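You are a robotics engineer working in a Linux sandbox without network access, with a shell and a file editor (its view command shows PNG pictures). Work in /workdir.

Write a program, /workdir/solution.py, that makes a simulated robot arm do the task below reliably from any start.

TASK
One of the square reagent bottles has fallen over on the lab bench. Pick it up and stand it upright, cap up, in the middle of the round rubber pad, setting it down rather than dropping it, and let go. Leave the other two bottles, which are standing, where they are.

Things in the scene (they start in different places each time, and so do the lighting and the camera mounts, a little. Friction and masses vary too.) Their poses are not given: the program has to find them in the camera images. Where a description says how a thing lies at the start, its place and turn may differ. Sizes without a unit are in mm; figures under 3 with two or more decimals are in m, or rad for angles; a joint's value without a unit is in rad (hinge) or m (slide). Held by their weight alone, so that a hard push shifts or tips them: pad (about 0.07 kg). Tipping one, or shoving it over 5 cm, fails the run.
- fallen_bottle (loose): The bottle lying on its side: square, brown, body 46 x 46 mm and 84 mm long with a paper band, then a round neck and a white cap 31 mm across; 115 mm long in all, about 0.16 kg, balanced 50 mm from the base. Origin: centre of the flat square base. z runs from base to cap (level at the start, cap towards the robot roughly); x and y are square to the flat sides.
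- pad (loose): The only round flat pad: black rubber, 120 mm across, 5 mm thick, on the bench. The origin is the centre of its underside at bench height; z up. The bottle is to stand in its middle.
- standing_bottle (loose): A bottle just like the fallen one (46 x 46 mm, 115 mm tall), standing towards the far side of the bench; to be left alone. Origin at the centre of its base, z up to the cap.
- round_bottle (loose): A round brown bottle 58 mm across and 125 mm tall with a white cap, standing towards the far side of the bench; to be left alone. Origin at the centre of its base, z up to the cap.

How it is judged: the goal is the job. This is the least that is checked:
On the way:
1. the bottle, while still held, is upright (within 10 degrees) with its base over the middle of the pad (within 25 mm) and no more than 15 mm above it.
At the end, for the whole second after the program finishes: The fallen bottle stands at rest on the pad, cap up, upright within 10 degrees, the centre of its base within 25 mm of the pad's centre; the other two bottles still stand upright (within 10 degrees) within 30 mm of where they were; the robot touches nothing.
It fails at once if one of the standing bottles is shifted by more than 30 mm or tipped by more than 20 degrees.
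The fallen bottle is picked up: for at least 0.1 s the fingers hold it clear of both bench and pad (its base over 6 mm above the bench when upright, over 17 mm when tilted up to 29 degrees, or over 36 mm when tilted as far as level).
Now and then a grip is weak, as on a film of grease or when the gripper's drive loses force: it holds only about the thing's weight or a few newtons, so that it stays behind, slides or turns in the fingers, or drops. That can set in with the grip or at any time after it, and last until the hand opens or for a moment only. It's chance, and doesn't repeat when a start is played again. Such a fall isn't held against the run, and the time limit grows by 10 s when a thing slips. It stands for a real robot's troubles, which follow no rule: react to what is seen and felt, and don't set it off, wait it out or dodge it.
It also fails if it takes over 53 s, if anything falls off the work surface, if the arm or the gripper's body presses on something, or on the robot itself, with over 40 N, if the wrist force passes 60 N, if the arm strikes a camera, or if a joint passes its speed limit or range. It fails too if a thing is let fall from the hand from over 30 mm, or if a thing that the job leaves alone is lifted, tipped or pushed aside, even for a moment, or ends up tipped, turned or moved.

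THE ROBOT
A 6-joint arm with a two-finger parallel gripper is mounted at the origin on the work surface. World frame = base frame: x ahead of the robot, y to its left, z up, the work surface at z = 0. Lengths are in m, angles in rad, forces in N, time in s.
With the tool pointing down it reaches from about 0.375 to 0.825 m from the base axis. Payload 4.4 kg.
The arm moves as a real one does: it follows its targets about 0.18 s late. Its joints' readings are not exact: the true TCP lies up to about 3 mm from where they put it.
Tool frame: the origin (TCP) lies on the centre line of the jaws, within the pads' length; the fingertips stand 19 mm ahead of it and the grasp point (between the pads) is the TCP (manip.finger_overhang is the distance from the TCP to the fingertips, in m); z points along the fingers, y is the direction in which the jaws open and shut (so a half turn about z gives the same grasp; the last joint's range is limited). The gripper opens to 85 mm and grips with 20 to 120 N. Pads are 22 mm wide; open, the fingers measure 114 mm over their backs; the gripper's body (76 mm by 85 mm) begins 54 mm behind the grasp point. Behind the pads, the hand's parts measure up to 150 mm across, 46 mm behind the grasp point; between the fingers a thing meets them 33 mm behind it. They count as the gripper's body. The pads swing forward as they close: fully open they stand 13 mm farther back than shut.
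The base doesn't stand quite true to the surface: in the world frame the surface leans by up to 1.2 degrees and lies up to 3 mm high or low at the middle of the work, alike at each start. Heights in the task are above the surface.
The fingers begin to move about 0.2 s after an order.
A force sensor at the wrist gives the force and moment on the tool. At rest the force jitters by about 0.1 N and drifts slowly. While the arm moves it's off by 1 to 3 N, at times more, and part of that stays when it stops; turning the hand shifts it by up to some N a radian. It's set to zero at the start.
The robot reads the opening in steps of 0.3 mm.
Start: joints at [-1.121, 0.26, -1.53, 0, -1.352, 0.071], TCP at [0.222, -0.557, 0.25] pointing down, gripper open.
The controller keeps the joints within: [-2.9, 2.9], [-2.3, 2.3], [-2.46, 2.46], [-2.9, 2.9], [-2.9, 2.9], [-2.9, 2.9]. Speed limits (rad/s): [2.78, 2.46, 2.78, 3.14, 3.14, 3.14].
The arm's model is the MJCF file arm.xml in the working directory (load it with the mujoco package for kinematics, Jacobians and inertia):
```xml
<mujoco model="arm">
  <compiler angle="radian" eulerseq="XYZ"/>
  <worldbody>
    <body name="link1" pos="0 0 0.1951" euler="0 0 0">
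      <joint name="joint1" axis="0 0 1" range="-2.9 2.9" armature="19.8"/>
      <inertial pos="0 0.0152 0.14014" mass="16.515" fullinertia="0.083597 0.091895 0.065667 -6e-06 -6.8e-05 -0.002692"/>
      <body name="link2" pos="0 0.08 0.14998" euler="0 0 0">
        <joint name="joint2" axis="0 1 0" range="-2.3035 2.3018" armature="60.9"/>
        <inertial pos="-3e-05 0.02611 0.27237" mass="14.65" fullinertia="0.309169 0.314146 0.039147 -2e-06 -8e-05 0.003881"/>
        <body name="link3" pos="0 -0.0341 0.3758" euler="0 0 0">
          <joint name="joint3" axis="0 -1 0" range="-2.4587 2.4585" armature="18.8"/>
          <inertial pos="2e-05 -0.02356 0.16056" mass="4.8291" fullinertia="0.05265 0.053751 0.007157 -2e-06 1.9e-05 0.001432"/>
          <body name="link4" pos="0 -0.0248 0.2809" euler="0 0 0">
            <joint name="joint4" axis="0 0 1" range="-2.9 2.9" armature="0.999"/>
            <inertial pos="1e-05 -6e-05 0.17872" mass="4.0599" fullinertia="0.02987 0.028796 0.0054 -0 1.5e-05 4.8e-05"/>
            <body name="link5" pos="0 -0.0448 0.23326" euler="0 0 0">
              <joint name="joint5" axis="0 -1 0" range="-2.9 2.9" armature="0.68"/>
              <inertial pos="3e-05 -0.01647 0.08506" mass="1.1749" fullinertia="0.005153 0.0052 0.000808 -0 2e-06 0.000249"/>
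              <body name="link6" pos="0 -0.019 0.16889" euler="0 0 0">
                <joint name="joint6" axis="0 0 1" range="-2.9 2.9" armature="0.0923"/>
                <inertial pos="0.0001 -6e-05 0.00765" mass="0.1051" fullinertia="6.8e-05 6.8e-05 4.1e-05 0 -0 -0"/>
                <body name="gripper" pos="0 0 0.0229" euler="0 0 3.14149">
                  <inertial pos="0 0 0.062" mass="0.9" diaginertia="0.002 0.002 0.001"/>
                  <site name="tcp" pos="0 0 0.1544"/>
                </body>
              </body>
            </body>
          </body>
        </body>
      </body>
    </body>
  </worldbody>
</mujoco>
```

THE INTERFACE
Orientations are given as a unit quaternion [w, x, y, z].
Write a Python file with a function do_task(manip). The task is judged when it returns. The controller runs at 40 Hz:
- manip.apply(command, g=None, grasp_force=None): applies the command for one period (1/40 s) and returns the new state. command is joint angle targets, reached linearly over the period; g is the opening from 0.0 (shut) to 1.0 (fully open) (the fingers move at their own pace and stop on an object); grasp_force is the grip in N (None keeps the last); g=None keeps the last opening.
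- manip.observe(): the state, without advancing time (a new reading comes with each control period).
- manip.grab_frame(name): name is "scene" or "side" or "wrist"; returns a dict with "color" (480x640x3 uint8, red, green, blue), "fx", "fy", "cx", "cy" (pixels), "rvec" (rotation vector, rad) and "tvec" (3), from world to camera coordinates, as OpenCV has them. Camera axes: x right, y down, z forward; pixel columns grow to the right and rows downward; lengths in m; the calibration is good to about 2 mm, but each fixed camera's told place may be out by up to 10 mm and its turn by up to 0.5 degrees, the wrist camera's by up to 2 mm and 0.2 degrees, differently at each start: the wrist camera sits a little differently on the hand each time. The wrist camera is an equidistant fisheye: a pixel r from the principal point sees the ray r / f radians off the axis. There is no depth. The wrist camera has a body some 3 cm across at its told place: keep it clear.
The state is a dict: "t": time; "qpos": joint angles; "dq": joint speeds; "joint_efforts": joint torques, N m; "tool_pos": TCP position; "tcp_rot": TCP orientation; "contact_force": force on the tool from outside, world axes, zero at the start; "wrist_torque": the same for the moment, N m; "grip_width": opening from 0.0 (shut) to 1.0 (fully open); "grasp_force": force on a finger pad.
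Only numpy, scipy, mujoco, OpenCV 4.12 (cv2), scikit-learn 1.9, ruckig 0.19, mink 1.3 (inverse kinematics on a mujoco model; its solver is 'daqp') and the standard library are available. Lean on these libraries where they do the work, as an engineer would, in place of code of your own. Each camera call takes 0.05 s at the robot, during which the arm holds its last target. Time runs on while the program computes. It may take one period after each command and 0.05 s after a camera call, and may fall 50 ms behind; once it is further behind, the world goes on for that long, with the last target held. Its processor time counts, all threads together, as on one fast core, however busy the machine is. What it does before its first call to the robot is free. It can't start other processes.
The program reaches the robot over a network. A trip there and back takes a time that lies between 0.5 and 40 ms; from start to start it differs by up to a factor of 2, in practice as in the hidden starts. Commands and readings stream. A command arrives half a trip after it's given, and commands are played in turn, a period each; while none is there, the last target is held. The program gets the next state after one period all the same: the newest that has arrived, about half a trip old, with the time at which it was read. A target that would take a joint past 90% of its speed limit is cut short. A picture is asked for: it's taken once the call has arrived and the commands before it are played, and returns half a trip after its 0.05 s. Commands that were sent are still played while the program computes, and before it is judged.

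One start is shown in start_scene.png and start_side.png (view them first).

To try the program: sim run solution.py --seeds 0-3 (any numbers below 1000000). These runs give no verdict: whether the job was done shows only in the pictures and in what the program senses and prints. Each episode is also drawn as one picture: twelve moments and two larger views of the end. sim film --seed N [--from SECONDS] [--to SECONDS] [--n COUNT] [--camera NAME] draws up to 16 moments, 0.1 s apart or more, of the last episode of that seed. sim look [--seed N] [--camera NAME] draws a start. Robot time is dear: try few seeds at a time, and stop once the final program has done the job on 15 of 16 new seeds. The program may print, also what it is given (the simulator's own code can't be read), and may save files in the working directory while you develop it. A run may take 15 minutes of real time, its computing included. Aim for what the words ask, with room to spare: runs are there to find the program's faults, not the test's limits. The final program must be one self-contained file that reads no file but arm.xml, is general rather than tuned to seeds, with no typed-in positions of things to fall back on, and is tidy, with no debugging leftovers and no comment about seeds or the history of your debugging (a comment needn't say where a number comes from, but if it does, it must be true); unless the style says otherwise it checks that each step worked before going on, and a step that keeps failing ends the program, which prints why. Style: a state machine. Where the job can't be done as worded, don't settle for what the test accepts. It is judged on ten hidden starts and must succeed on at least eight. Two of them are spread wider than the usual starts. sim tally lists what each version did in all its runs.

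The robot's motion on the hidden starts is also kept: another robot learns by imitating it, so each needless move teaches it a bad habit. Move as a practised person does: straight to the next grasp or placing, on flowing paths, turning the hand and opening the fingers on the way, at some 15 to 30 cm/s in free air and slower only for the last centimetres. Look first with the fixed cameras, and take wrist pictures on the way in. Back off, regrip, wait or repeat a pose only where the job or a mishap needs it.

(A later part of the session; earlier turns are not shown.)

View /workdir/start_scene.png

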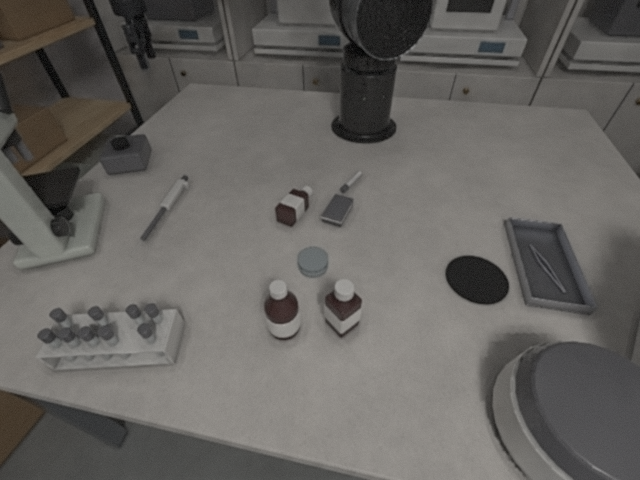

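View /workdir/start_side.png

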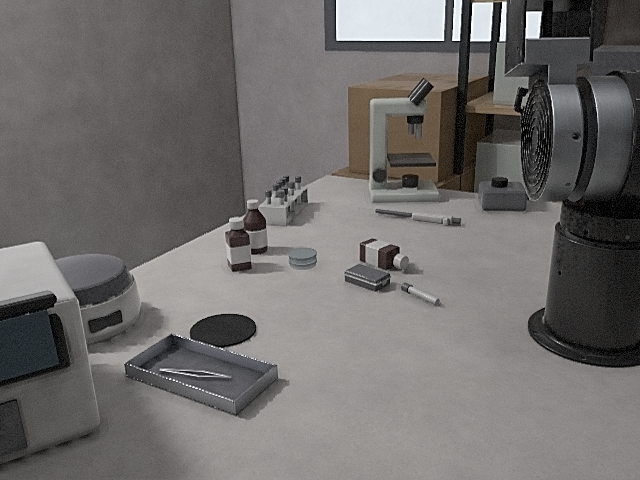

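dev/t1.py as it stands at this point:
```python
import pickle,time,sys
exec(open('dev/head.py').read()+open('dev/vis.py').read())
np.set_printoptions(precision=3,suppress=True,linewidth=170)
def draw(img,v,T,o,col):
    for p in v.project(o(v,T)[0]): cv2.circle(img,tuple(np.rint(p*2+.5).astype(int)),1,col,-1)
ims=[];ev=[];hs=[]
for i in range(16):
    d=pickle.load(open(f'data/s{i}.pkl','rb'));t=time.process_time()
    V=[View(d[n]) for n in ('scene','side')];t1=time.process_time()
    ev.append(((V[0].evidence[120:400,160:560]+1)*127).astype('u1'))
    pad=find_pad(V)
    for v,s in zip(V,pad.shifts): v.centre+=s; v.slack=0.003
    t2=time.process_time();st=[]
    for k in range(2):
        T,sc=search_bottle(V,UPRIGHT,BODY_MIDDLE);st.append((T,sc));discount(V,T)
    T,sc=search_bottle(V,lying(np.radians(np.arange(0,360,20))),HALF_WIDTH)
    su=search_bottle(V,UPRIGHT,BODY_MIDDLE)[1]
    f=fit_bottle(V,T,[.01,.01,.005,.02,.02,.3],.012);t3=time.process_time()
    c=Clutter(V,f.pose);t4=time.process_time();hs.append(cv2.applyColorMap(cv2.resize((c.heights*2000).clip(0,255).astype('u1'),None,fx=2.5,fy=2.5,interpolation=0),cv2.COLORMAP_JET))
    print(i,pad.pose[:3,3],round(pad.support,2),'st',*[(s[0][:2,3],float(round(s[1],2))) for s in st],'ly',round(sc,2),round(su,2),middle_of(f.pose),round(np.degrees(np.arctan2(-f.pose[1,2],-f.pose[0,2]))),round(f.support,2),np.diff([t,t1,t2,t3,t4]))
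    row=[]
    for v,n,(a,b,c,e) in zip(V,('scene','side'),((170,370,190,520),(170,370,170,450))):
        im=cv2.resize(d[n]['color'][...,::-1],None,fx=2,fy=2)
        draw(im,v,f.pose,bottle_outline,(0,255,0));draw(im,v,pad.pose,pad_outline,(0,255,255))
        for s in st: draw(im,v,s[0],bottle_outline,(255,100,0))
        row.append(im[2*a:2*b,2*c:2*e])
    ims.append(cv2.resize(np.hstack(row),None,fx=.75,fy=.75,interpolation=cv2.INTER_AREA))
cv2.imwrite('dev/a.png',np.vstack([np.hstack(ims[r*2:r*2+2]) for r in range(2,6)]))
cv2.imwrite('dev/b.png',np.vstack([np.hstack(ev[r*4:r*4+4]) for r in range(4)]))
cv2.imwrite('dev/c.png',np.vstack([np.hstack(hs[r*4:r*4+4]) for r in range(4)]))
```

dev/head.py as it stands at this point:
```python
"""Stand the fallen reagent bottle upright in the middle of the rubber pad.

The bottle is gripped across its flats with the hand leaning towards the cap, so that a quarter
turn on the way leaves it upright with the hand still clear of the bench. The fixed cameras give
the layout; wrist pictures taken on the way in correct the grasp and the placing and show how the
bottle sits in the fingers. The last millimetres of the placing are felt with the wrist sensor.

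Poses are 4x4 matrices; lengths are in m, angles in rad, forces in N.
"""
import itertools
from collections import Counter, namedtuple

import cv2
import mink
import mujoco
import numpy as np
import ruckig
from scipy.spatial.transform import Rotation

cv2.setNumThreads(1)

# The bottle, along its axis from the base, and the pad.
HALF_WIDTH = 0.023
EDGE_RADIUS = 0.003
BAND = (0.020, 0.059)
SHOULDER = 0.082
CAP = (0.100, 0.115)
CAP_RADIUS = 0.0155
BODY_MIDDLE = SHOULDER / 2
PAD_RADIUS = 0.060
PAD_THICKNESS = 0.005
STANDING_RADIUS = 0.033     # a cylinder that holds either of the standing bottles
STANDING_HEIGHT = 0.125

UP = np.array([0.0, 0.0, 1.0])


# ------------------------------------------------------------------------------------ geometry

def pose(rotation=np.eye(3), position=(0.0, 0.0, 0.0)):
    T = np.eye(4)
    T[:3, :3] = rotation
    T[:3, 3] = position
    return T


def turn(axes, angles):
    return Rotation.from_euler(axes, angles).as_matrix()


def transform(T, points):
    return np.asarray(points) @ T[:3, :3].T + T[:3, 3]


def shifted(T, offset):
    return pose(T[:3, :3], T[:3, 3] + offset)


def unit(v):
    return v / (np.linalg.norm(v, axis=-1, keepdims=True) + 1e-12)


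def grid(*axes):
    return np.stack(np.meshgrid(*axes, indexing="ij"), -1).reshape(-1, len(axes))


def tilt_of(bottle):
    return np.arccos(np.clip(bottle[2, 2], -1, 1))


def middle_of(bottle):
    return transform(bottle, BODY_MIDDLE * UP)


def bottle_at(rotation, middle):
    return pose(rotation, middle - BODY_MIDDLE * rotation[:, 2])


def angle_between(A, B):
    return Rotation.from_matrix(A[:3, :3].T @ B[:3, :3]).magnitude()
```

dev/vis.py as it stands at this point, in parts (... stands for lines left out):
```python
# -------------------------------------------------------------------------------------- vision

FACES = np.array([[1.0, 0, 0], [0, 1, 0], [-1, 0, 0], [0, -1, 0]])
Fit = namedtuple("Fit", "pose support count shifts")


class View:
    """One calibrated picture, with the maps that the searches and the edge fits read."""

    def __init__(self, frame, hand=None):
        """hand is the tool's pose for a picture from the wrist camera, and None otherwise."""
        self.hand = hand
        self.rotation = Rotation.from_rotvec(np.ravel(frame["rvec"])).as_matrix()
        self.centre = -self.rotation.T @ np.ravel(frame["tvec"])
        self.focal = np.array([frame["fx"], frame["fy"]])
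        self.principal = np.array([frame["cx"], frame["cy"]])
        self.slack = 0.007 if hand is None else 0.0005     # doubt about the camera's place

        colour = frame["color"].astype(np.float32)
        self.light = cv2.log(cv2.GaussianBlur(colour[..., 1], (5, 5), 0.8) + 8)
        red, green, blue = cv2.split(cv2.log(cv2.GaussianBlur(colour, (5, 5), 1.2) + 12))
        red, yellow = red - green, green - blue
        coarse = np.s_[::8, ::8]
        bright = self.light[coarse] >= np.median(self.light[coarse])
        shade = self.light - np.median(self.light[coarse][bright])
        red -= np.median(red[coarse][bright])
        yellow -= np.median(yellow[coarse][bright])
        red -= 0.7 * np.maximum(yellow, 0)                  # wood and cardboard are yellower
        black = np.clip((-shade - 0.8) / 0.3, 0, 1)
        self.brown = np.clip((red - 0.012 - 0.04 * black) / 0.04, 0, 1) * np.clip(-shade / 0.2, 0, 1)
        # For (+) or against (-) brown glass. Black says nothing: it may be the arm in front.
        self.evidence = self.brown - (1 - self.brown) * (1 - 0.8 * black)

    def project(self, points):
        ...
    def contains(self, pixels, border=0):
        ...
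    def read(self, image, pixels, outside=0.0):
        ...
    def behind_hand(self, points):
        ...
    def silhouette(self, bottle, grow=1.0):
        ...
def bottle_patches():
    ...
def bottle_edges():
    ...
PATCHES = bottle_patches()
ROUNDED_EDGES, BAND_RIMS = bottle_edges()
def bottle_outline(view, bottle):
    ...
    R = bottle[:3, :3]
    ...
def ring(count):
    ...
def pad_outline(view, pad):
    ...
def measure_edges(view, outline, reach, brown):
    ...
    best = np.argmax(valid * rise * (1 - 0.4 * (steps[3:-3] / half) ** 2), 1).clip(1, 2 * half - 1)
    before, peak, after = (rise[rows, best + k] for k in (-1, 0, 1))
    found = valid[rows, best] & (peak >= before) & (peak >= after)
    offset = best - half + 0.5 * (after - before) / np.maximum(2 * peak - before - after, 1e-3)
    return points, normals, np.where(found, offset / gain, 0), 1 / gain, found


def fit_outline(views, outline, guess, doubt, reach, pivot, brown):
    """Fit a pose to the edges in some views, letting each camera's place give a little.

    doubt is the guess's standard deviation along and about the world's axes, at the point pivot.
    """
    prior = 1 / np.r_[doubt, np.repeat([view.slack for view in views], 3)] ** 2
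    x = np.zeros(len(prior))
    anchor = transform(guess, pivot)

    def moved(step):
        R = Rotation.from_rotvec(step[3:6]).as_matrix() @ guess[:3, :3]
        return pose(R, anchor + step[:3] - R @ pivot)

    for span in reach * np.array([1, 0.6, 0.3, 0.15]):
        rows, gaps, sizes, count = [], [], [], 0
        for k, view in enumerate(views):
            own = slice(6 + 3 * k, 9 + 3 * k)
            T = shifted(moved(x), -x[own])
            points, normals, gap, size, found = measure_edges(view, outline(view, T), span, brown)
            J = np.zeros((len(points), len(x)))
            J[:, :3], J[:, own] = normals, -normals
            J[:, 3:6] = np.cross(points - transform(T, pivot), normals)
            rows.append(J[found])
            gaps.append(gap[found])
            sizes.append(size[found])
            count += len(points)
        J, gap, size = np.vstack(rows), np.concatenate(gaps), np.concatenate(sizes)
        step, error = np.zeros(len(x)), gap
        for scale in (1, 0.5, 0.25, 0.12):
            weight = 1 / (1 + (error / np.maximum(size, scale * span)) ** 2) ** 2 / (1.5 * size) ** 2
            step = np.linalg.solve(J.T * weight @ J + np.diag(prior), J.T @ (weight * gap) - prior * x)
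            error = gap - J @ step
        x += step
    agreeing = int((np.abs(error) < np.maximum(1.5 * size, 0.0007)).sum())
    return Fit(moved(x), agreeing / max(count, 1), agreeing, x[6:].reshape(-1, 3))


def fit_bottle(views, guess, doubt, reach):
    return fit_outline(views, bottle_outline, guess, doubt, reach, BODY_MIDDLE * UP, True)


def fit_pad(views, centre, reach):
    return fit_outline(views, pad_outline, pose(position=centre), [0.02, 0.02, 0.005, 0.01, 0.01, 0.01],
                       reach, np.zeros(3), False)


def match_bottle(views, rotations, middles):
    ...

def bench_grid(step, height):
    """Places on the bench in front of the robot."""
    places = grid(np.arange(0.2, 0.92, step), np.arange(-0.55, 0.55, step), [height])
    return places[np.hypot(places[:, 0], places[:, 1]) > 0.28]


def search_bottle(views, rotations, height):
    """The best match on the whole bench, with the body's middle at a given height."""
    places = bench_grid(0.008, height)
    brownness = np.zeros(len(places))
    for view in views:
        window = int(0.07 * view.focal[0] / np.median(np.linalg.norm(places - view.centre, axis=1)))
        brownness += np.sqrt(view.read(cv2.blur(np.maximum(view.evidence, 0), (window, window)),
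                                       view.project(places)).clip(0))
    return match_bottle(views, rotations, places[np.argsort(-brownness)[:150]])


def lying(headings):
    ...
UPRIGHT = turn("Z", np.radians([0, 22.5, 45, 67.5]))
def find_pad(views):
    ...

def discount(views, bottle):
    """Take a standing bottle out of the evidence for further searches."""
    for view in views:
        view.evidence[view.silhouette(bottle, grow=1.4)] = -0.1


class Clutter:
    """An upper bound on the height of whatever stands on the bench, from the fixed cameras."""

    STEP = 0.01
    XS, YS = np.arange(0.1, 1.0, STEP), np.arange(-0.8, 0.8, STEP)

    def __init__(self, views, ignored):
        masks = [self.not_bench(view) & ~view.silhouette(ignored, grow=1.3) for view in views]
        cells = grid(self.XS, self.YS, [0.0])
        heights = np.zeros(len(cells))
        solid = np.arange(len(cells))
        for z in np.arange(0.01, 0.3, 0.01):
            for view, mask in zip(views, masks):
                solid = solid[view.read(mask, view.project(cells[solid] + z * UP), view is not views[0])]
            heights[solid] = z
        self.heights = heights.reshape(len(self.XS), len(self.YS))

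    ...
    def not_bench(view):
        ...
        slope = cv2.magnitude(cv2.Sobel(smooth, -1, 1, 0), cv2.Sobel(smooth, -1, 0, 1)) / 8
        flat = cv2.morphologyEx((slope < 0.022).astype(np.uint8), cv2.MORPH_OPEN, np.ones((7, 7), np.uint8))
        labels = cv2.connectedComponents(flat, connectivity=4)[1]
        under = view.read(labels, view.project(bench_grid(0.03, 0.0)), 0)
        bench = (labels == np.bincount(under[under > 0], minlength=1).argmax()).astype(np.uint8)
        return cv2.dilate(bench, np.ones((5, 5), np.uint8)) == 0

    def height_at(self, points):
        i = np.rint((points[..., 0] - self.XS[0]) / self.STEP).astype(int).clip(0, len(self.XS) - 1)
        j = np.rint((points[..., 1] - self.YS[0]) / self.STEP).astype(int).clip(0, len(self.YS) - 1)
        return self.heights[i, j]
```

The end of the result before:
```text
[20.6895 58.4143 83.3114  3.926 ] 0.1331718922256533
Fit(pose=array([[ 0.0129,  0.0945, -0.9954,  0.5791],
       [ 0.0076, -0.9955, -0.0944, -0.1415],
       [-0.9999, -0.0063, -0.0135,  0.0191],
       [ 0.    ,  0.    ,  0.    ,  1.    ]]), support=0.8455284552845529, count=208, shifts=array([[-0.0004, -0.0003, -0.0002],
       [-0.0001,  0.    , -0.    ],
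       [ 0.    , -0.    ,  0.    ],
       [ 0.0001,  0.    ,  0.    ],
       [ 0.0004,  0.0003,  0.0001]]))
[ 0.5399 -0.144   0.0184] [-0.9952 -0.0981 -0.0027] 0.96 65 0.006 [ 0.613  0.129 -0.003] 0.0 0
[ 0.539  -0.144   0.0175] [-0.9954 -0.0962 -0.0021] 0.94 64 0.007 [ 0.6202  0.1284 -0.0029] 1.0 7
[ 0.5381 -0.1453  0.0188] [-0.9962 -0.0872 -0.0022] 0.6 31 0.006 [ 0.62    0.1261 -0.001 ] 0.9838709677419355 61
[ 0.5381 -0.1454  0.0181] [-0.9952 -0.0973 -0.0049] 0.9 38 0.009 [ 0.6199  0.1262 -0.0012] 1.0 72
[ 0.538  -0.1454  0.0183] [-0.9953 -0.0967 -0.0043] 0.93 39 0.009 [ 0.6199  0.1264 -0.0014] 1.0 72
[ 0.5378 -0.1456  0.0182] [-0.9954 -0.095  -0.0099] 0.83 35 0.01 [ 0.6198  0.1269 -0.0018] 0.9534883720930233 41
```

```bash
cd /workdir; python - <<'E'
h=open('dev/head.py').read()
h=h.replace("EDGE_RADIUS = 0.003","EDGE_RADIUS = 0.004").replace("BAND = (0.020, 0.059)","BAND = (0.021, 0.059)").replace("SHOULDER = 0.082","SHOULDER = 0.084")
h=h.replace("import itertools\nfrom collections import Counter, namedtuple","import copy\nimport itertools\nfrom collections import Counter, namedtuple")
h=h.replace('''UP = np.array''','''PERIOD = 1 / 40
TRAVEL_SPEED = 0.28
WRIST_SPEED = 1.0           # rad/s
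APPROACH_SPEED = 0.17
TOUCH_SPEED = 0.012
TOUCH_FORCE = 2.5
SNAG_FORCE = 12.0
GRIP_FORCE = 60.0
FULL_OPENING = 0.085
GRASP_OPENING = 0.064       # narrow, as other things may lie close beside the bottle
GRASP_HOVER = 0.11
PLACE_HOVER = 0.07

UP = np.array''')
v=open('dev/vis.py').read()
v=v.replace("(red - 0.012 - 0.04 * black) / 0.04","(red - 0.010 - 0.04 * black) / 0.03")
v=v.replace('''def fit_outline(views, outline, guess, doubt, reach, pivot, brown):''','''def fit_outline(views, outline, guess, doubt, axes, reach, pivot, brown):''')
v=v.replace("along and about the world's axes, at the point pivot","along and about the given axes, at the point pivot")
v=v.replace('''    prior = 1 / np.r_[doubt, np.repeat([view.slack for view in views], 3)] ** 2
''','''    frame = block_diag(axes, axes, np.eye(3 * len(views)))
    prior = frame / np.r_[doubt, np.repeat([view.slack for view in views], 3)] ** 2 @ frame.T
''').replace("J + np.diag(prior), J.T @ (weight * gap) - prior * x)","J + prior, J.T @ (weight * gap) - prior @ x)")
h=h.replace("from scipy.spatial","from scipy.linalg import block_diag\nfrom scipy.spatial")
v=v.replace('''def fit_bottle(views, guess, doubt, reach):
    return fit_outline(views, bottle_outline, guess, doubt, reach, BODY_MIDDLE * UP, True)''','''def fit_bottle(views, guess, doubt, axes=np.eye(3), reach=0.01):
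    return fit_outline(views, bottle_outline, guess, doubt, axes, reach, BODY_MIDDLE * UP, True)''')
v=v.replace("                       reach, np.zeros(3), False)","                       np.eye(3), reach, np.zeros(3), False)")
a=v.index("def search_bottle");b=v.index("class Clutter")
v=v[:a]+'''def search_bottle(views, rotations, places):
    """The best match over many places, trying only those near something brown."""
    brownness = np.zeros(len(places))
    for view in views:
        window = int(0.07 * view.focal[0] / np.median(np.linalg.norm(places - view.centre, axis=1)))
        nearby = cv2.blur(np.maximum(view.evidence, 0), (window, window))
        brownness += np.sqrt(view.read(nearby, view.project(places)).clip(0))
    return match_bottle(views, rotations, places[np.argsort(-brownness)[:150]])


def lying(degrees):
    """Rotations of a bottle on its side with its cap towards the given headings."""
    return turn("ZY", [(heading, np.pi / 2) for heading in np.radians(degrees)])


UPRIGHT = turn("Z", np.radians([0, 22.5, 45, 67.5]))
END_FOR_END = turn("X", np.pi)


def home_in(views, guess, askew=False):
    """Refine a rough pose of a resting bottle; askew allows for its leaning on something."""
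    steps = [-0.014, -0.007, 0, 0.007, 0.014]
    places = middle_of(guess) + grid(steps, steps, [0, 0.01, 0.02] if askew else [0])
    rotations = turn("Z", [-0.15, 0, 0.15]) @ guess[:3, :3]
    if askew:
        tips = turn("YZ", grid([-0.3, 0, 0.3], [-0.4, 0, 0.4]))
        rotations = (rotations[:, None] @ tips).reshape(-1, 3, 3)
    lean = 0.1 if askew else 0.02
    return fit_bottle(views, match_bottle(views, rotations, places)[0], [0.01, 0.01, 0.006, lean, lean, 0.2])


def either_way(views, guess, askew=False):
    """Home in on a lying bottle both ways round and keep the way that fits better."""
    def merit(fit):
        return fit.support + match_bottle(views, fit.pose[None, :3, :3], middle_of(fit.pose)[None])[1]

    other = bottle_at(guess[:3, :3] @ END_FOR_END, middle_of(guess))
    return max((home_in(views, T, askew) for T in (guess, other)), key=merit)


def convincing(fit, support=0.5):
    return fit.support >= support and fit.count >= 15


def find_pad(views):
    """Of the places that the fixed cameras see as a dark disc, the one whose rim fits best."""
    places = bench_grid(0.012, PAD_THICKNESS)
    score = np.zeros(len(places))
    for view in views:
        inner, outer = (view.read(view.light, view.project(places[:, None] + radius * ring(12)), np.nan)
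                        for radius in (0.6 * PAD_RADIUS, 1.4 * PAD_RADIUS))
        score += np.nan_to_num(outer - inner).clip(-0.5, 0.5).mean(1)
    fits = []
    for _ in range(3):
        place = places[np.argmax(score)]
        score[np.linalg.norm(places - place, axis=1) < PAD_RADIUS] = -np.inf
        fits.append(fit_pad(views, place * [1, 1, 0], 0.025))
        if convincing(fits[-1], 0.8):
            break
    return max(fits, key=lambda fit: fit.support)


def find_held(view, expected):
    """The pose of a bottle between the fingers, which may have slid or turned about the jaws' axis."""
    axes = view.hand[:3, :3]
    doubt = [0.006, 0.003, 0.006, 0.01, 0.1, 0.01]
    fit = fit_bottle([view], expected, doubt, axes, reach=0.006)
    if convincing(fit, 0.65):
        return fit
    rotations = Rotation.from_rotvec(np.outer(np.radians(np.arange(-90, 91, 10)), axes[:, 1])).as_matrix()
    places = transform(view.hand, grid(np.arange(-0.048, 0.049, 0.006), [0], np.arange(-0.012, 0.061, 0.006)))
    guess = match_bottle([view], rotations @ expected[:3, :3], places)[0]
    return max(fit, fit_bottle([view], guess, doubt, axes), key=lambda fit: fit.count)


def discount(views, bottle):
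    """Take a standing bottle out of the evidence for further searches."""
    for view in views:
        view.evidence[view.silhouette(bottle, grow=1.4)] = 0


'''+v[b:]
a=v.index("    def __init__(self, views, ignored)");b=v.index("    def height_at")
v=v[:a]+'''    def __init__(self, views, bottle, pad):
        """The fallen bottle and the pad are left out of the map."""
        masks = [self.not_bench(view) for view in views]
        cells = grid(self.XS, self.YS, [0.0])
        from_bottle = np.abs((cells - middle_of(bottle)) @ bottle[:3, :3])
        solid = np.flatnonzero((np.linalg.norm(cells - pad, axis=1) > PAD_RADIUS + 0.01)
                               & (from_bottle > [0.05, 0.05, 0.08]).any(1))
        heights = np.zeros(len(cells))
        for z in np.arange(0.01, 0.2, 0.01):
            for view, mask in zip(views, masks):
                solid = solid[view.read(mask, view.project(cells[solid] + z * UP), True)]
            heights[solid] = z
        self.heights = heights.reshape(len(self.XS), len(self.YS))

    @staticmethod
    def not_bench(view):
        """Everything outside the smooth region that covers most of the bench."""
        smooth = cv2.GaussianBlur(view.light, (0, 0), 1.0)
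        slopes = [(500 * cv2.Sobel(smooth, -1, dx, 1 - dx) / 8).astype(np.int16) for dx in (1, 0)]
        flat = (cv2.Canny(*slopes, 4, 14, L2gradient=True) == 0).astype(np.uint8)
        labels = cv2.connectedComponents(cv2.erode(flat, np.ones((9, 9), np.uint8)), connectivity=4)[1]
        under = view.read(labels, view.project(bench_grid(0.03, 0.0)), 0)
        bench = (labels == np.bincount(under[under > 0], minlength=1).argmax()).astype(np.uint8)
        return cv2.dilate(bench, np.ones((7, 7), np.uint8)) == 0

'''+v[b:]
mo='''# -------------------------------------------------------------------------------------- motion

class Arm:
    """Kinematics. A waypoint is the TCP's position followed by the three wrist joints."""

    MARGIN = 0.06           # kept from the ends of the joints' ranges

    def __init__(self):
        self.model = mujoco.MjModel.from_xml_path("arm.xml")
        self.data = mujoco.MjData(self.model)
        self.limits = self.model.jnt_range[:, 1] - self.MARGIN
        self.configuration = mink.Configuration(self.model)
        self.task = mink.FrameTask("tcp", "site", position_cost=1.0, orientation_cost=0.3, lm_damping=0.05)

    def tool(self, q):
        self.data.qpos[:] = q
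        mujoco.mj_kinematics(self.model, self.data)
        return pose(self.data.site_xmat[0].reshape(3, 3), self.data.site_xpos[0])

    def forearm(self, q):
        """Points along the forearm, down to the wrist."""
        self.tool(q)
        return np.linspace(self.data.body("link4").xpos, self.data.body("link5").xpos, 4)

    def waypoint(self, q):
        return np.r_[self.tool(q)[:3, 3], q[3:]]

    def joints(self, waypoint, near):
        """The joint angles at a waypoint close to the posture near, or None if it is out of reach."""
        q = np.r_[near[:3], waypoint[3:]]
        jacobian = np.zeros((3, 6))
        for _ in range(12):
            error = waypoint[:3] - self.tool(q)[:3, 3]
            if np.linalg.norm(error) < 2e-5:
                return q
            mujoco.mj_comPos(self.model, self.data)
            mujoco.mj_jacSite(self.model, self.data, jacobian, None, 0)
            q[:3] += np.linalg.solve(jacobian[:, :3], error).clip(-0.3, 0.3)
        return None

    def rough_postures(self, tool):
        """Elbow-up postures for a tool pose as if the wrist were a ball joint: starts for solve()."""
        offset = {name: self.model.body(name).pos[2] for name in ("link1", "link2", "link3", "link4", "link5",
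                                                                  "link6", "gripper")}
        upper, fore = offset["link3"], offset["link4"] + offset["link5"]
        hand = offset["link6"] + offset["gripper"] + self.model.site("tcp").pos[2]
        x, y, z = tool[:3, 3] - hand * tool[:3, 2] - (offset["link1"] + offset["link2"]) * UP
        bend = np.arccos(np.clip((x * x + y * y + z * z - upper ** 2 - fore ** 2) / (2 * upper * fore), -1, 0.95))
        q1 = np.arctan2(y, x)
        q2 = np.arctan2(np.hypot(x, y), z) - np.arctan2(fore * np.sin(bend), upper + fore * np.cos(bend))
        W = turn("ZY", [q1, q2 + bend]).T @ tool[:3, :3] @ turn("Z", np.pi)
        return [np.array([q1, q2, -bend, np.arctan2(s * W[1, 2], s * W[0, 2]), -s * np.arccos(W[2, 2].clip(-1, 1)),
                          np.arctan2(s * W[2, 1], -s * W[2, 0])]) for s in (1, -1)]

    def solve(self, tool, near):
        """The joint angles for a tool pose, or None if they are not well within range."""
        self.configuration.update(near)
        self.task.set_target(mink.SE3.from_matrix(tool))
        for _ in range(15):
            if np.linalg.norm(self.task.compute_error(self.configuration)) < 2e-4:
                q = self.configuration.q.copy()
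                return q if self.allows(q) else None
            step = mink.solve_ik(self.configuration, [self.task], 1.0, "daqp", damping=1e-6, limits=[])
            self.configuration.integrate_inplace(step, 1.0)
        return None

    def allows(self, q, extra=0.0):
        return q is not None and bool((np.abs(q) <= self.limits + extra).all())


Stroke = namedtuple("Stroke", "start profile change bow")


class Motion:
    """A path through waypoints, made of jerk-limited strokes that overlap to round the corners."""

    def __init__(self, waypoint):
        self.origin = self.goal = waypoint
        self.strokes = ()
        self.clock = self.end = 0.0

    def then(self, goal, speed, overlap=0.0, bow=np.zeros(3), ramp=0.45):
        """This motion followed by a stroke to goal, bowed sideways by bow at its middle."""
        change = goal - self.goal
        length = np.hypot(np.linalg.norm(change[:3]), 3 * np.linalg.norm(bow))
        rate = 1 / max(length / speed, np.abs(change[3:]).max() / WRIST_SPEED, 0.15)
        limits = ruckig.InputParameter(1)
        limits.target_position = [1.0]
        limits.max_velocity, limits.max_acceleration, limits.max_jerk = [rate], [rate / ramp], [rate / ramp / 0.2]
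        profile = ruckig.Trajectory(1)
        ruckig.Ruckig(1).calculate(limits, profile)
        longer = copy.copy(self)
        start = max(self.clock, self.end - overlap)
        longer.strokes += (Stroke(start, profile, change, np.r_[bow, 0, 0, 0]),)
        longer.goal, longer.end = goal, max(self.end, start + profile.duration)
        return longer

    def steered(self, goal):
        """This motion with its goal moved, beginning at once."""
        return self.then(goal, 0.1, overlap=np.inf, ramp=0.25)

    def at(self, time):
        waypoint = self.origin.copy()
        for start, profile, change, bow in self.strokes:
            s = profile.at_time(min(max(time - start, 0.0), profile.duration))[0][0]
            waypoint += s * change + 4 * s * (1 - s) * bow
        return waypoint


def raised(waypoint, height):
    return waypoint + np.r_[height * UP, 0, 0, 0]


# ------------------------------------------------------------------------------------ planning

def grip_on_bottle(face, lean, rise, camera_at_base):
    """The tool's pose in the bottle's frame: over a face, leaning towards the cap, rise off the axis.

    The less the hand leans, the nearer the shoulder it grips, to stay off the bench when placing.
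    """
    z = -np.cos(lean) * face - np.sin(lean) * UP
    x = (np.sin(lean) * face - np.cos(lean) * UP) * (1 if camera_at_base else -1)
    along = np.interp(lean, np.radians([10, 25]), [0.074, 0.057])
    return pose(np.column_stack([x, np.cross(z, x), z]), along * UP + rise * face)


def stood_on(pad, bottle):
    """A bottle's pose turned upright the shortest way and moved onto the middle of the pad."""
    upright = Rotation.align_vectors([UP], [bottle[:3, 2]])[0].as_matrix()
    return pose(upright @ bottle[:3, :3], pad + PAD_THICKNESS * UP)


class Planner:
    """Chooses grasps, placings and paths, with the hand and the held bottle modelled as spheres."""

    def __init__(self, arm, camera, standing, clutter):
        self.arm, self.standing, self.clutter = arm, standing, clutter
        jaw = [(0.039, 0.004, 0.012), (0.046, -0.022, 0.016), (0.056, -0.048, 0.020), (0.042, -0.072, 0.022)]
        self.hand = np.array([(0, side * y, z, r) for y, z, r in jaw for side in (1, -1)]
                             + [(0, 0, z, 0.044) for z in (-0.095, -0.135, -0.19, -0.24, -0.29)]
                             + [(0, 0, -0.346, 0.07), (*camera, 0.021)])

    def spheres(self, tool, in_hand=None):
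        """Centres and radii, in the world."""
        centres, radii = transform(tool, self.hand[:, :3]), self.hand[:, 3]
        if in_hand is not None:
            centres = np.r_[centres, transform(tool @ in_hand, np.outer([0.02, 0.065, 0.1], UP))]
            radii = np.r_[radii, 0.035, 0.035, 0.02]
        return centres, radii

    def crowding(self, centres, radii):
        """A cost for coming near the standing bottles; infinite for all but touching them."""
        out = np.linalg.norm(centres[:, None, :2] - self.standing, axis=-1) - STANDING_RADIUS
        above = centres[:, 2:] - STANDING_HEIGHT
        gap = (np.hypot(out.clip(0), above.clip(0)) - radii[:, None]).min()
        return np.inf if gap < 0.006 else 4 * (max(0.05 - gap, 0) / 0.05) ** 2

    def pose_cost(self, tool, bench):
        """A cost for bringing the hand to a pose, given the bench's height there."""
        centres, radii = self.spheres(tool)
        bottoms = centres[:, 2] - radii - bench
        if bottoms.min() < 0.004:
            return np.inf
        rim = centres[:, None] + 1.1 * radii[:, None, None] * np.r_[ring(8), np.zeros((1, 3))]
        heights = self.clutter.height_at(rim)
        intrusion = (heights + 0.005 * (heights > 0) - bottoms[:, None]).clip(0, 0.02)
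        return self.crowding(centres, radii) + 1.5 * np.sqrt(intrusion.mean(1).sum() / 0.02)

    def postures(self, options, q, bench):
        """Yield the reachable ones of (cost, tool, tag) options as (q, tag), cheapest first."""
        weights = np.array([1, 1, 1, 0.4, 0.4, 0.3])
        ranked = []
        for cost, tool, tag in options:
            cost += self.pose_cost(tool, bench)
            if np.isfinite(cost):
                ranked += [(cost + weights @ np.abs(rough - q), tool, tag, rough)
                           for rough in self.arm.rough_postures(tool) if self.arm.allows(rough, 0.15)]
        for _, tool, tag, rough in sorted(ranked, key=lambda option: option[0]):
            goal = self.arm.solve(tool, rough)
            if goal is not None and abs(goal[4]) > 0.25 and goal[2] < -0.4:     # neither wrist nor elbow straight
                yield goal, tag

    def grasps(self, bottle, q):
        """Yield (joint angles, tool pose in the bottle's frame), best first."""
        options = []
        for face, lean, rise, camera_at_base in itertools.product(FACES, range(5, 31, 5), (0.006, 0.02), (1, 0)):
            if bottle[2, :3] @ face > -0.3:
                grip = grip_on_bottle(face, np.radians(lean), rise, camera_at_base)
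                tool = bottle @ grip
                if tool[2, 2] < -0.3:
                    options.append((0.06 * (30 - lean) + 50 * rise + 0.8 * (1 - camera_at_base), tool, grip))
        lowest = transform(bottle, HALF_WIDTH * grid([-1, 1], [-1, 1], [0, SHOULDER / HALF_WIDTH]))[:, 2].min()
        return self.postures(options, q, min(lowest, 0.0))

    def placings(self, pad, in_hand, q):
        """Yield the joint angles that stand the held bottle on the pad, best first."""
        to_tool = np.linalg.inv(in_hand)
        options = [(0.0, pose(R, pad + PAD_THICKNESS * UP) @ to_tool, None)
                   for R in turn("Z", np.radians(np.arange(0, 360, 10)))]
        return (goal for goal, _ in self.postures(options, q, pad[2]))

    def path_cost(self, motion, q, in_hand=None):
        """The worst crowding along a motion; infinite if the arm cannot follow it."""
        centres, radii = [], []
        for time in np.r_[np.arange(motion.clock + 0.12, motion.end, 0.12), motion.end]:
            q = self.arm.joints(motion.at(time), q)
            if not self.arm.allows(q, 0.02):
                return np.inf
            hand, size = self.spheres(self.arm.tool(q), in_hand)
            centres += [hand, self.arm.forearm(q)]
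            radii += [size, np.full(4, 0.07)]
        return self.crowding(np.vstack(centres), np.concatenate(radii))

    def route(self, q, goal, hover, in_hand=None):
        """A motion from q to hover above the posture goal: rising first if low, and as straight as is safe."""
        start, end = self.arm.waypoint(q), self.arm.waypoint(goal)
        above = raised(end, hover)
        motion, rise = Motion(start), above[2] - start[2]
        if rise > 0.005:
            motion = motion.then(raised(start, rise), TRAVEL_SPEED, ramp=0.3)
        outward = unit((start + end)[:3] * [1, 1, 0])
        bows = [0 * UP] + [size * way for size in (0.04, 0.08, 0.13, 0.19) for way in (outward, -outward, UP)]
        best, least = None, np.inf
        for bow in bows:
            detour = 8 * np.linalg.norm(bow)
            if detour < least:
                option = motion.then(above, TRAVEL_SPEED, 0.6 * motion.end, bow)
                cost = detour + self.path_cost(option.then(end, APPROACH_SPEED, 0.3), q, in_hand)
                if cost < least:
                    best, least = option, cost
        return best


# ------------------------------------------------------------------------------- state machine

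class GiveUp(Exception):
    """The job cannot go on; the message says why."""


class Job:
    """Each state is a method that does one step, checks it and returns the next state.

    survey -> reach -> grip -> carry -> set_down -> release -> inspect, and after a mishap:
    back_off or put_back -> find -> reach.
    """

    MAX_SETBACKS = 3        # of any one kind

    def __init__(self, manip):
        self.manip = manip
        self.arm = Arm()
        self.setbacks = Counter()
        self.state = manip.observe()
        self.q = np.array(self.state["qpos"])       # the last joint targets
        self.motion = Motion(self.arm.waypoint(self.q))
        self.opening = FULL_OPENING
        self.forces = [self.state["contact_force"]]
        self.mount = None           # the wrist camera's pose in the tool frame
        self.shifts = None          # corrections to the fixed cameras' told places
        self.planner = None
        self.standing = []          # poses of the bottles to leave alone
        self.pad = None             # the centre of its underside
        self.bottle = None          # its pose where it last lay
        self.in_hand = None         # its pose in the tool frame
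        self.pick = None            # the joint angles at which it was gripped
        self.goal = None            # the joint angles that stand it on the pad
        self.adjustments = 0        # to the placing, in this grip
        self.disturbed = False      # whether it has been moved since the start

    def run(self):
        state = self.survey
        try:
            while state is not None:
                state = state()
        except GiveUp as reason:
            print(f"Giving up in state '{state.__name__}': {reason}")
            self.brake()
        else:
            print("The bottle stands on the pad.")

    def setback(self, what, state):
        """Note a step that failed and go on to the given state, unless it keeps failing."""
        self.setbacks[what] += 1
        if self.setbacks[what] > self.MAX_SETBACKS:
            raise GiveUp(f"{what}, {self.setbacks[what]} times")
        print(f"{self.state['t']:.1f} s: {what}")
        return state

    # Moving and sensing.

    def step(self, rate=1.0):
        self.motion.clock += rate * PERIOD
        q = self.arm.joints(self.motion.at(self.motion.clock), self.q)
        if not self.arm.allows(q, 0.045):
            self.motion = Motion(self.arm.waypoint(self.q))
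            raise GiveUp("the path leaves the arm's reach")
        self.q = q
        self.state = self.manip.apply(q, self.opening / FULL_OPENING, GRIP_FORCE)
        self.forces.append(self.state["contact_force"])

    def follow(self, short_by=0.0, unless=lambda: False):
        """Play the motion up to short_by seconds before its end. False if it was interrupted."""
        while self.motion.clock < self.motion.end - short_by:
            self.step()
            if unless():
                return False
        return True

    def wait(self, seconds, until=lambda: False):
        for _ in range(round(seconds / PERIOD)):
            self.step()
            if until():
                return True
        return False

    def brake(self):
        if self.motion.clock < self.motion.end:
            for rate in np.linspace(1, 0, 10):
                self.step(rate)
        self.motion = Motion(self.arm.waypoint(self.q))

    def stop_at_contact(self):
        """Take the target back to where the lagging arm has got to."""
        self.motion = Motion(self.arm.waypoint(self.state["qpos"]))
        self.step()

    def width(self):
        return self.state["grip_width"] * FULL_OPENING

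    def lost(self):
        return self.width() < 2 * HALF_WIDTH - 0.008

    def upward_force(self, samples):
        return np.mean(self.forces[-samples:], axis=0)[2]

    def wrist_view(self):
        """A wrist picture. The targets pause for it, so those either side take a longer step."""
        self.step(1.7)
        view = View(self.manip.grab_frame("wrist"), self.mount)
        self.motion.clock += 0.7 * PERIOD
        return view

    def fixed_views(self):
        views = [View(self.manip.grab_frame(name)) for name in ("scene", "side")]
        if self.shifts is not None:
            self.align(views)
        return views

    def align(self, views):
        for view, shift in zip(views, self.shifts):
            view.centre, view.slack = view.centre + shift, 0.003

    def update_pad(self, view):
        fit = fit_pad([view], self.pad, 0.015)
        if convincing(fit, 0.6) and fit.count >= 30:
            self.pad = fit.pose[:3, 3]

    def update_in_hand(self, view):
        """See how the bottle sits in the fingers. Returns how far it has turned there, or None if unseen."""
        expected = view.hand @ self.in_hand
        fit = find_held(view, expected)
        if not convincing(fit, 0.35):
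            return None
        self.in_hand = np.linalg.inv(view.hand) @ fit.pose
        return angle_between(expected, fit.pose)

    def lower_until_touch(self, contact, margin):
        """Lower the bottle to the waypoint contact, creeping from margin above it to margin below."""
        self.motion = self.motion.then(raised(contact, -1.5 * margin), TOUCH_SPEED, overlap=0.3, ramp=0.15)
        unloaded = self.upward_force(4)
        while self.motion.clock < self.motion.end + 0.2 and not self.lost():
            self.step()
            if self.upward_force(2) - unloaded > TOUCH_FORCE + 2 * (self.state["tool_pos"][2] > contact[2] + margin):
                self.stop_at_contact()
                return True
            if self.state["tool_pos"][2] > contact[2] + margin:
                unloaded += 0.15 * (self.upward_force(1) - unloaded)
        return False

    # The states.

    def survey(self):
        """Find everything with the fixed cameras, before moving."""
        views = self.fixed_views()
        pad = find_pad(views)
        if not convincing(pad):
            return self.setback("the pad is not to be seen", self.survey)
        if self.shifts is None:
            self.shifts = pad.shifts
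            self.align(views)
        self.pad = pad.pose[:3, 3]

        places = bench_grid(0.008, BODY_MIDDLE)
        self.standing = []
        for _ in range(2):
            self.standing.append(search_bottle(views, UPRIGHT, places[places[:, 0] > 0.6])[0])
            discount(views, self.standing[-1])
        fit = home_in(views, search_bottle(views, lying(range(100, 261, 16)), bench_grid(0.008, HALF_WIDTH))[0])
        if not convincing(fit, 0.35):
            return self.setback("the fallen bottle is not to be seen", self.survey)
        self.bottle = fit.pose

        self.mount = np.linalg.inv(self.arm.tool(self.state["qpos"])) @ camera_pose(self.manip.grab_frame("wrist"))
        self.planner = Planner(self.arm, self.mount[:3, 3], np.array([T[:2, 3] for T in self.standing]),
                               Clutter(views, self.bottle, self.pad))
        return self.reach

    def reach(self):
        """Bring the open fingers round the bottle, correcting the aim from a picture on the way in."""
        for goal, grip in itertools.islice(self.planner.grasps(self.bottle, self.q), 6):
            motion = self.planner.route(self.q, goal, GRASP_HOVER)
            if motion is not None:
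                break
        else:
            raise GiveUp("the arm cannot reach the bottle safely")
        self.motion, self.opening = motion, GRASP_OPENING
        self.follow(short_by=0.3)

        view = self.wrist_view()
        discount([view], self.standing[0]), discount([view], self.standing[1])
        fit = (either_way if self.disturbed and tilt_of(self.bottle) > 0.5 else home_in)([view], self.bottle)
        if not convincing(fit):
            self.follow()
            return self.setback("the bottle is not where it was expected", self.find)
        aimed, self.bottle = self.bottle, fit.pose
        if not self.disturbed:
            self.pad = self.pad + middle_of(fit.pose) - middle_of(aimed)    # the fixed cameras' error
        self.update_pad(view)
        goal = self.arm.solve(self.bottle @ grip, goal) if angle_between(aimed, self.bottle) < 0.4 else None
        if goal is None:
            self.follow()
            return self.setback("the bottle needs another grasp than planned", self.reach)

        self.pick = goal
        end = self.arm.waypoint(goal)
        self.motion = self.motion.steered(raised(end, GRASP_HOVER)).then(end, APPROACH_SPEED, overlap=0.5)
        free = self.upward_force(4)
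        if not self.follow(unless=lambda: self.upward_force(2) - free > SNAG_FORCE):
            self.stop_at_contact()
            if self.motion.goal[2] > end[2] + 0.022:
                return self.setback("the fingers met something on the way down", self.back_off)
            self.motion = self.motion.then(raised(self.motion.goal, 0.003), APPROACH_SPEED)
            self.follow()
        return self.grip

    def grip(self):
        """Close the fingers and check that they have stopped at the bottle's width."""
        self.opening, self.disturbed, self.adjustments = 0.0, True, 0
        widths = []

        def settled():
            widths.append(self.width())
            return len(widths) > 10 and widths[-1] < GRASP_OPENING - 0.004 and np.ptp(widths[-4:]) < 0.0005

        self.wait(1.5, until=settled)
        if abs(self.width() - 2 * HALF_WIDTH) > 0.005:
            return self.setback("the fingers did not close on the bottle's flats", self.back_off)
        self.in_hand = np.linalg.inv(self.arm.tool(self.state["qpos"])) @ self.bottle
        return self.carry

    def carry(self):
        """Lift the bottle and turn it upright on the way to the pad."""
        for self.goal in itertools.islice(self.planner.placings(self.pad, self.in_hand, self.q), 6):
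            motion = self.planner.route(self.q, self.goal, PLACE_HOVER, self.in_hand)
            if motion is not None:
                break
        else:
            return self.setback("the bottle cannot be stood on the pad from this grip", self.put_back)
        self.motion = motion
        if not self.follow(short_by=0.3, unless=self.lost):
            return self.setback("the bottle slipped out of the fingers", self.back_off)
        return self.set_down

    def set_down(self):
        """Sight the pad and the held bottle on the way down, then feel for the pad."""
        self.motion = self.motion.then(raised(self.motion.goal, 0.035 - PLACE_HOVER), APPROACH_SPEED, overlap=0.3)
        if not self.follow(short_by=0.1, unless=self.lost):
            return self.setback("the bottle slipped out of the fingers", self.back_off)
        view = self.wrist_view()
        self.update_pad(view)
        turned = self.update_in_hand(view)
        if turned is None:
            return self.setback("the bottle is not to be seen between the fingers", self.put_back)
        tool = stood_on(self.pad, self.arm.tool(self.goal) @ self.in_hand) @ np.linalg.inv(self.in_hand)
        goal = self.arm.solve(tool, self.goal)
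        if turned > np.radians(8) or goal is None or np.isinf(self.planner.pose_cost(tool, self.pad[2])):
            return self.adjust()

        contact = self.arm.waypoint(goal)
        self.motion = self.motion.steered(raised(contact, max(self.motion.goal[2] - contact[2], 0.015)))
        self.motion = self.motion.then(raised(contact, 0.006), APPROACH_SPEED, overlap=0.35)
        felt = self.lower_until_touch(contact, 0.006)
        if self.lost():
            return self.setback("the bottle slipped out of the fingers", self.back_off)

        view = self.wrist_view()
        self.update_in_hand(view)
        self.bottle = view.hand @ self.in_hand
        x, y, gap = self.bottle[:3, 3] - self.pad - PAD_THICKNESS * UP
        if tilt_of(self.bottle) > np.radians(6) or np.hypot(x, y) > 0.012 or gap > (0.005 if felt else 0.002):
            return self.adjust()
        return self.release

    def adjust(self):
        """The next state when the bottle has moved in the fingers: aim afresh, or take a new grip."""
        self.brake()
        self.adjustments += 1
        if self.adjustments > 2:
            return self.setback("the bottle keeps moving in the fingers", self.put_back)
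        print(f"{self.state['t']:.1f} s: the bottle has moved in the fingers")
        return self.carry

    def let_go(self):
        """Open the fingers and withdraw upwards and backwards."""
        self.opening = FULL_OPENING
        if not self.wait(1.5, until=lambda: self.width() > 0.056):
            raise GiveUp("the fingers do not open")
        start = self.arm.waypoint(self.q)
        back = -self.arm.tool(self.q)[:3, 2] * [1, 1, 0]
        options = [Motion(start).then(start + np.r_[0.09 * UP + length * back, 0, 0, 0], TRAVEL_SPEED, ramp=0.35)
                   for length in (0.06, 0.03, 0.0)]
        self.motion = min(options, key=lambda motion: self.planner.path_cost(motion, self.q))
        self.follow()

    def release(self):
        self.let_go()
        return self.inspect

    def inspect(self):
        """Check that the bottle has stayed standing in the middle of the pad."""
        def stands(views):
            fit = home_in(views, self.bottle)
            return (convincing(fit, 0.4) and tilt_of(fit.pose) < np.radians(8)
                    and np.linalg.norm(fit.pose[:2, 3] - self.pad[:2]) < 0.018)

        if stands([self.wrist_view()]) or stands(self.fixed_views()):
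            return None
        return self.setback("the bottle did not stay standing on the pad", self.find)

    def put_back(self):
        """Set the bottle down where it was picked up, to take a new grip."""
        self.brake()
        motion = self.planner.route(self.q, self.pick, GRASP_HOVER, self.in_hand)
        if motion is None:
            raise GiveUp("there is no safe way back with the bottle")
        self.motion = motion
        if self.follow(unless=self.lost):
            view = self.wrist_view()
            self.update_in_hand(view)
            corners = grid([-HALF_WIDTH, HALF_WIDTH], [-HALF_WIDTH, HALF_WIDTH], [0, SHOULDER])
            lowest = transform(self.arm.tool(self.pick) @ self.in_hand, np.r_[corners, [CAP[1] * UP]])[:, 2].min()
            contact = raised(self.arm.waypoint(self.pick), max(self.pad[2] - lowest, 0.008))
            self.motion = self.motion.then(raised(contact, 0.012), APPROACH_SPEED)
            self.lower_until_touch(contact, 0.008)
        return self.back_off

    def back_off(self):
        """Open the empty or unsure hand and lift it clear."""
        self.brake()
        self.opening = GRASP_OPENING
        self.wait(1.5, until=lambda: self.width() > GRASP_OPENING - 0.005)
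        self.motion = self.motion.then(raised(self.motion.goal, max(0.17 - self.motion.goal[2], 0)), TRAVEL_SPEED)
        self.follow()
        return self.find

    def find(self):
        """Find the bottle again with all cameras: it may lie any way round, lean on something, or stand."""
        views = [self.wrist_view()] + self.fixed_views()
        for standing in self.standing:
            discount(views, standing)
        on_side = search_bottle(views, lying(range(0, 360, 20)), bench_grid(0.008, HALF_WIDTH + 0.002))[0]
        on_base = search_bottle(views, UPRIGHT, bench_grid(0.008, BODY_MIDDLE))[0]
        fit = max(either_way(views, on_side), home_in(views, on_base), key=lambda fit: fit.count)
        if not convincing(fit, 0.65):
            fit = max(fit, either_way(views, on_side, askew=True), key=lambda fit: fit.count)
        if not convincing(fit, 0.35):
            return self.setback("the bottle is not to be seen", self.stand_aside)
        self.bottle = fit.pose
        return self.reach

    def stand_aside(self):
        """Move the hand up and round the base, out of the cameras' way."""
        start = self.arm.waypoint(self.q)
        aside = turn("Z", -0.3 * np.sign(start[1])) @ start[:3] + 0.06 * UP
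        motion = Motion(start).then(np.r_[aside, start[3:]], TRAVEL_SPEED)
        if np.isfinite(self.planner.path_cost(motion, self.q)):
            self.motion = motion
            self.follow()
        return self.find


def do_task(manip):
    Job(manip).run()
'''
v=v.replace('''class View:''','''def camera_pose(frame):
    R = Rotation.from_rotvec(np.ravel(frame["rvec"])).as_matrix().T
    return pose(R, -R @ np.ravel(frame["tvec"]))


class View:''')
v=v.replace('''    def __init__(self, frame, hand=None):
        """hand is the tool's pose for a picture from the wrist camera, and None otherwise."""
        self.hand = hand
        self.rotation = Rotation.from_rotvec(np.ravel(frame["rvec"])).as_matrix()
        self.centre = -self.rotation.T @ np.ravel(frame["tvec"])
''','''    def __init__(self, frame, mount=None):
        """mount is the wrist camera's pose in the tool frame, and None for a fixed camera."""
        camera = camera_pose(frame)
        self.hand = None if mount is None else camera @ np.linalg.inv(mount)
        self.rotation, self.centre = camera[:3, :3].T, camera[:3, 3]
''').replace("0.007 if hand is None","0.007 if mount is None")
open('solution.py','w').write(h+v+mo)
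E
cat > dev/t1.py <<'E'
import pickle,time,sys,glob
exec(open('solution.py').read())
np.set_printoptions(precision=2,suppress=True,linewidth=190)
class Fake:
    def __init__(s,d): s.d=d
    def observe(s): return s.d['state']
    def grab_frame(s,n): return s.d[n]
hs=[]
for i in range(16):
    d=pickle.load(open(f'data/s{i}.pkl','rb'));j=Job(Fake(d));T=[time.process_time()]
    j.survey();T.append(time.process_time());P=j.planner
    g,grip=next(P.grasps(j.bottle,j.q));m=P.route(j.q,g,GRASP_HOVER);T.append(time.process_time())
    ih=np.linalg.inv(grip);p=next(P.placings(j.pad,ih,g));m2=P.route(g,p,PLACE_HOVER,ih);T.append(time.process_time())
    V=j.fixed_views();[discount(V,s) for s in j.standing];f=either_way(V,j.bottle)
    tp=j.arm.tool(p)
    print(i,j.pad[:2],middle_of(j.bottle)[:2],P.standing.ravel(),'flipok',angle_between(f.pose,j.bottle)<1,'lean',round(np.degrees(np.arcsin(-grip[2,2]))),g,p,np.diff(T))
    print('     bow',m.strokes[-1].bow[:3],round(m.end,1),m2.strokes[-1].bow[:3],round(m2.end,1),'cost',round(P.pose_cost(j.arm.tool(g),-.005),2),round(P.pose_cost(tp,j.pad[2]),2),round(P.path_cost(m2,g,ih),2))
    im=cv2.applyColorMap(cv2.resize((P.clutter.heights*2000).clip(0,255).astype('u1'),None,fx=3,fy=3,interpolation=0),cv2.COLORMAP_JET)
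    px=lambda c:(int((c[1]+.8)*300+1),int((c[0]-.1)*300+1))
    for c,r in zip(*P.spheres(tp,ih)): cv2.circle(im,px(c),int(r*300),(255,255,255),1)
    for c in P.standing: cv2.circle(im,px(c),10,(255,0,255),1)
    for mm in (m,m2):
        for t in np.arange(0,mm.end,.1): cv2.circle(im,px(mm.at(t)),1,(0,255,0),-1)
    hs.append(im)
cv2.imwrite('dev/c.png',np.vstack([np.hstack(hs[r*4:r*4+4]) for r in range(4)]))
E
OMP_NUM_THREADS=1 python dev/t1.py
```

View /workdir/dev/c.png

```text
0 [0.61 0.13] [ 0.53 -0.14] [ 0.73  0.07  0.74 -0.07] flipok True lean 30 [-0.36  0.13 -2.24  0.64 -0.37 -1.01] [-0.26  0.4  -2.15  1.75 -0.81  0.69] [0.26 0.05 0.04]
     bow [0. 0. 0.] 2.5 [0. 0. 0.] 2.7 cost 0.0 0.0 0.0
1 [ 0.64 -0.2 ] [0.62 0.26] [ 0.72  0.1   0.74 -0.09] flipok True lean 30 [ 0.66  0.46 -1.95 -0.84 -0.58  1.65] [-0.18  0.45 -2.29 -2.42 -0.71 -0.3 ] [0.18 0.03 0.12]
     bow [0. 0. 0.] 3.9 [0.   0.   0.04] 3.0 cost 0.0 0.01 2.53
2 [0.63 0.17] [ 0.54 -0.05] [ 0.71 -0.1   0.75  0.07] flipok True lean 25 [ 0.05  0.08 -2.37 -0.36 -0.29  0.58] [-0.04  0.41 -2.31  2.62 -0.76  0.22] [0.17 0.08 0.04]
Traceback (most recent call last):
  File "/workdir/dev/t1.py", line 17, in <module>
    print('     bow',m.strokes[-1].bow[:3],round(m.end,1),m2.strokes[-1].bow[:3],round(m2.end,1),'cost',round(P.pose_cost(j.arm.tool(g),-.005),2),round(P.pose_cost(tp,j.pad[2]),2),round(P.path_cost(m2,g,ih),2))
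                     ^^^^^^^^^
AttributeError: 'NoneType' object has no attribute 'strokes'
```

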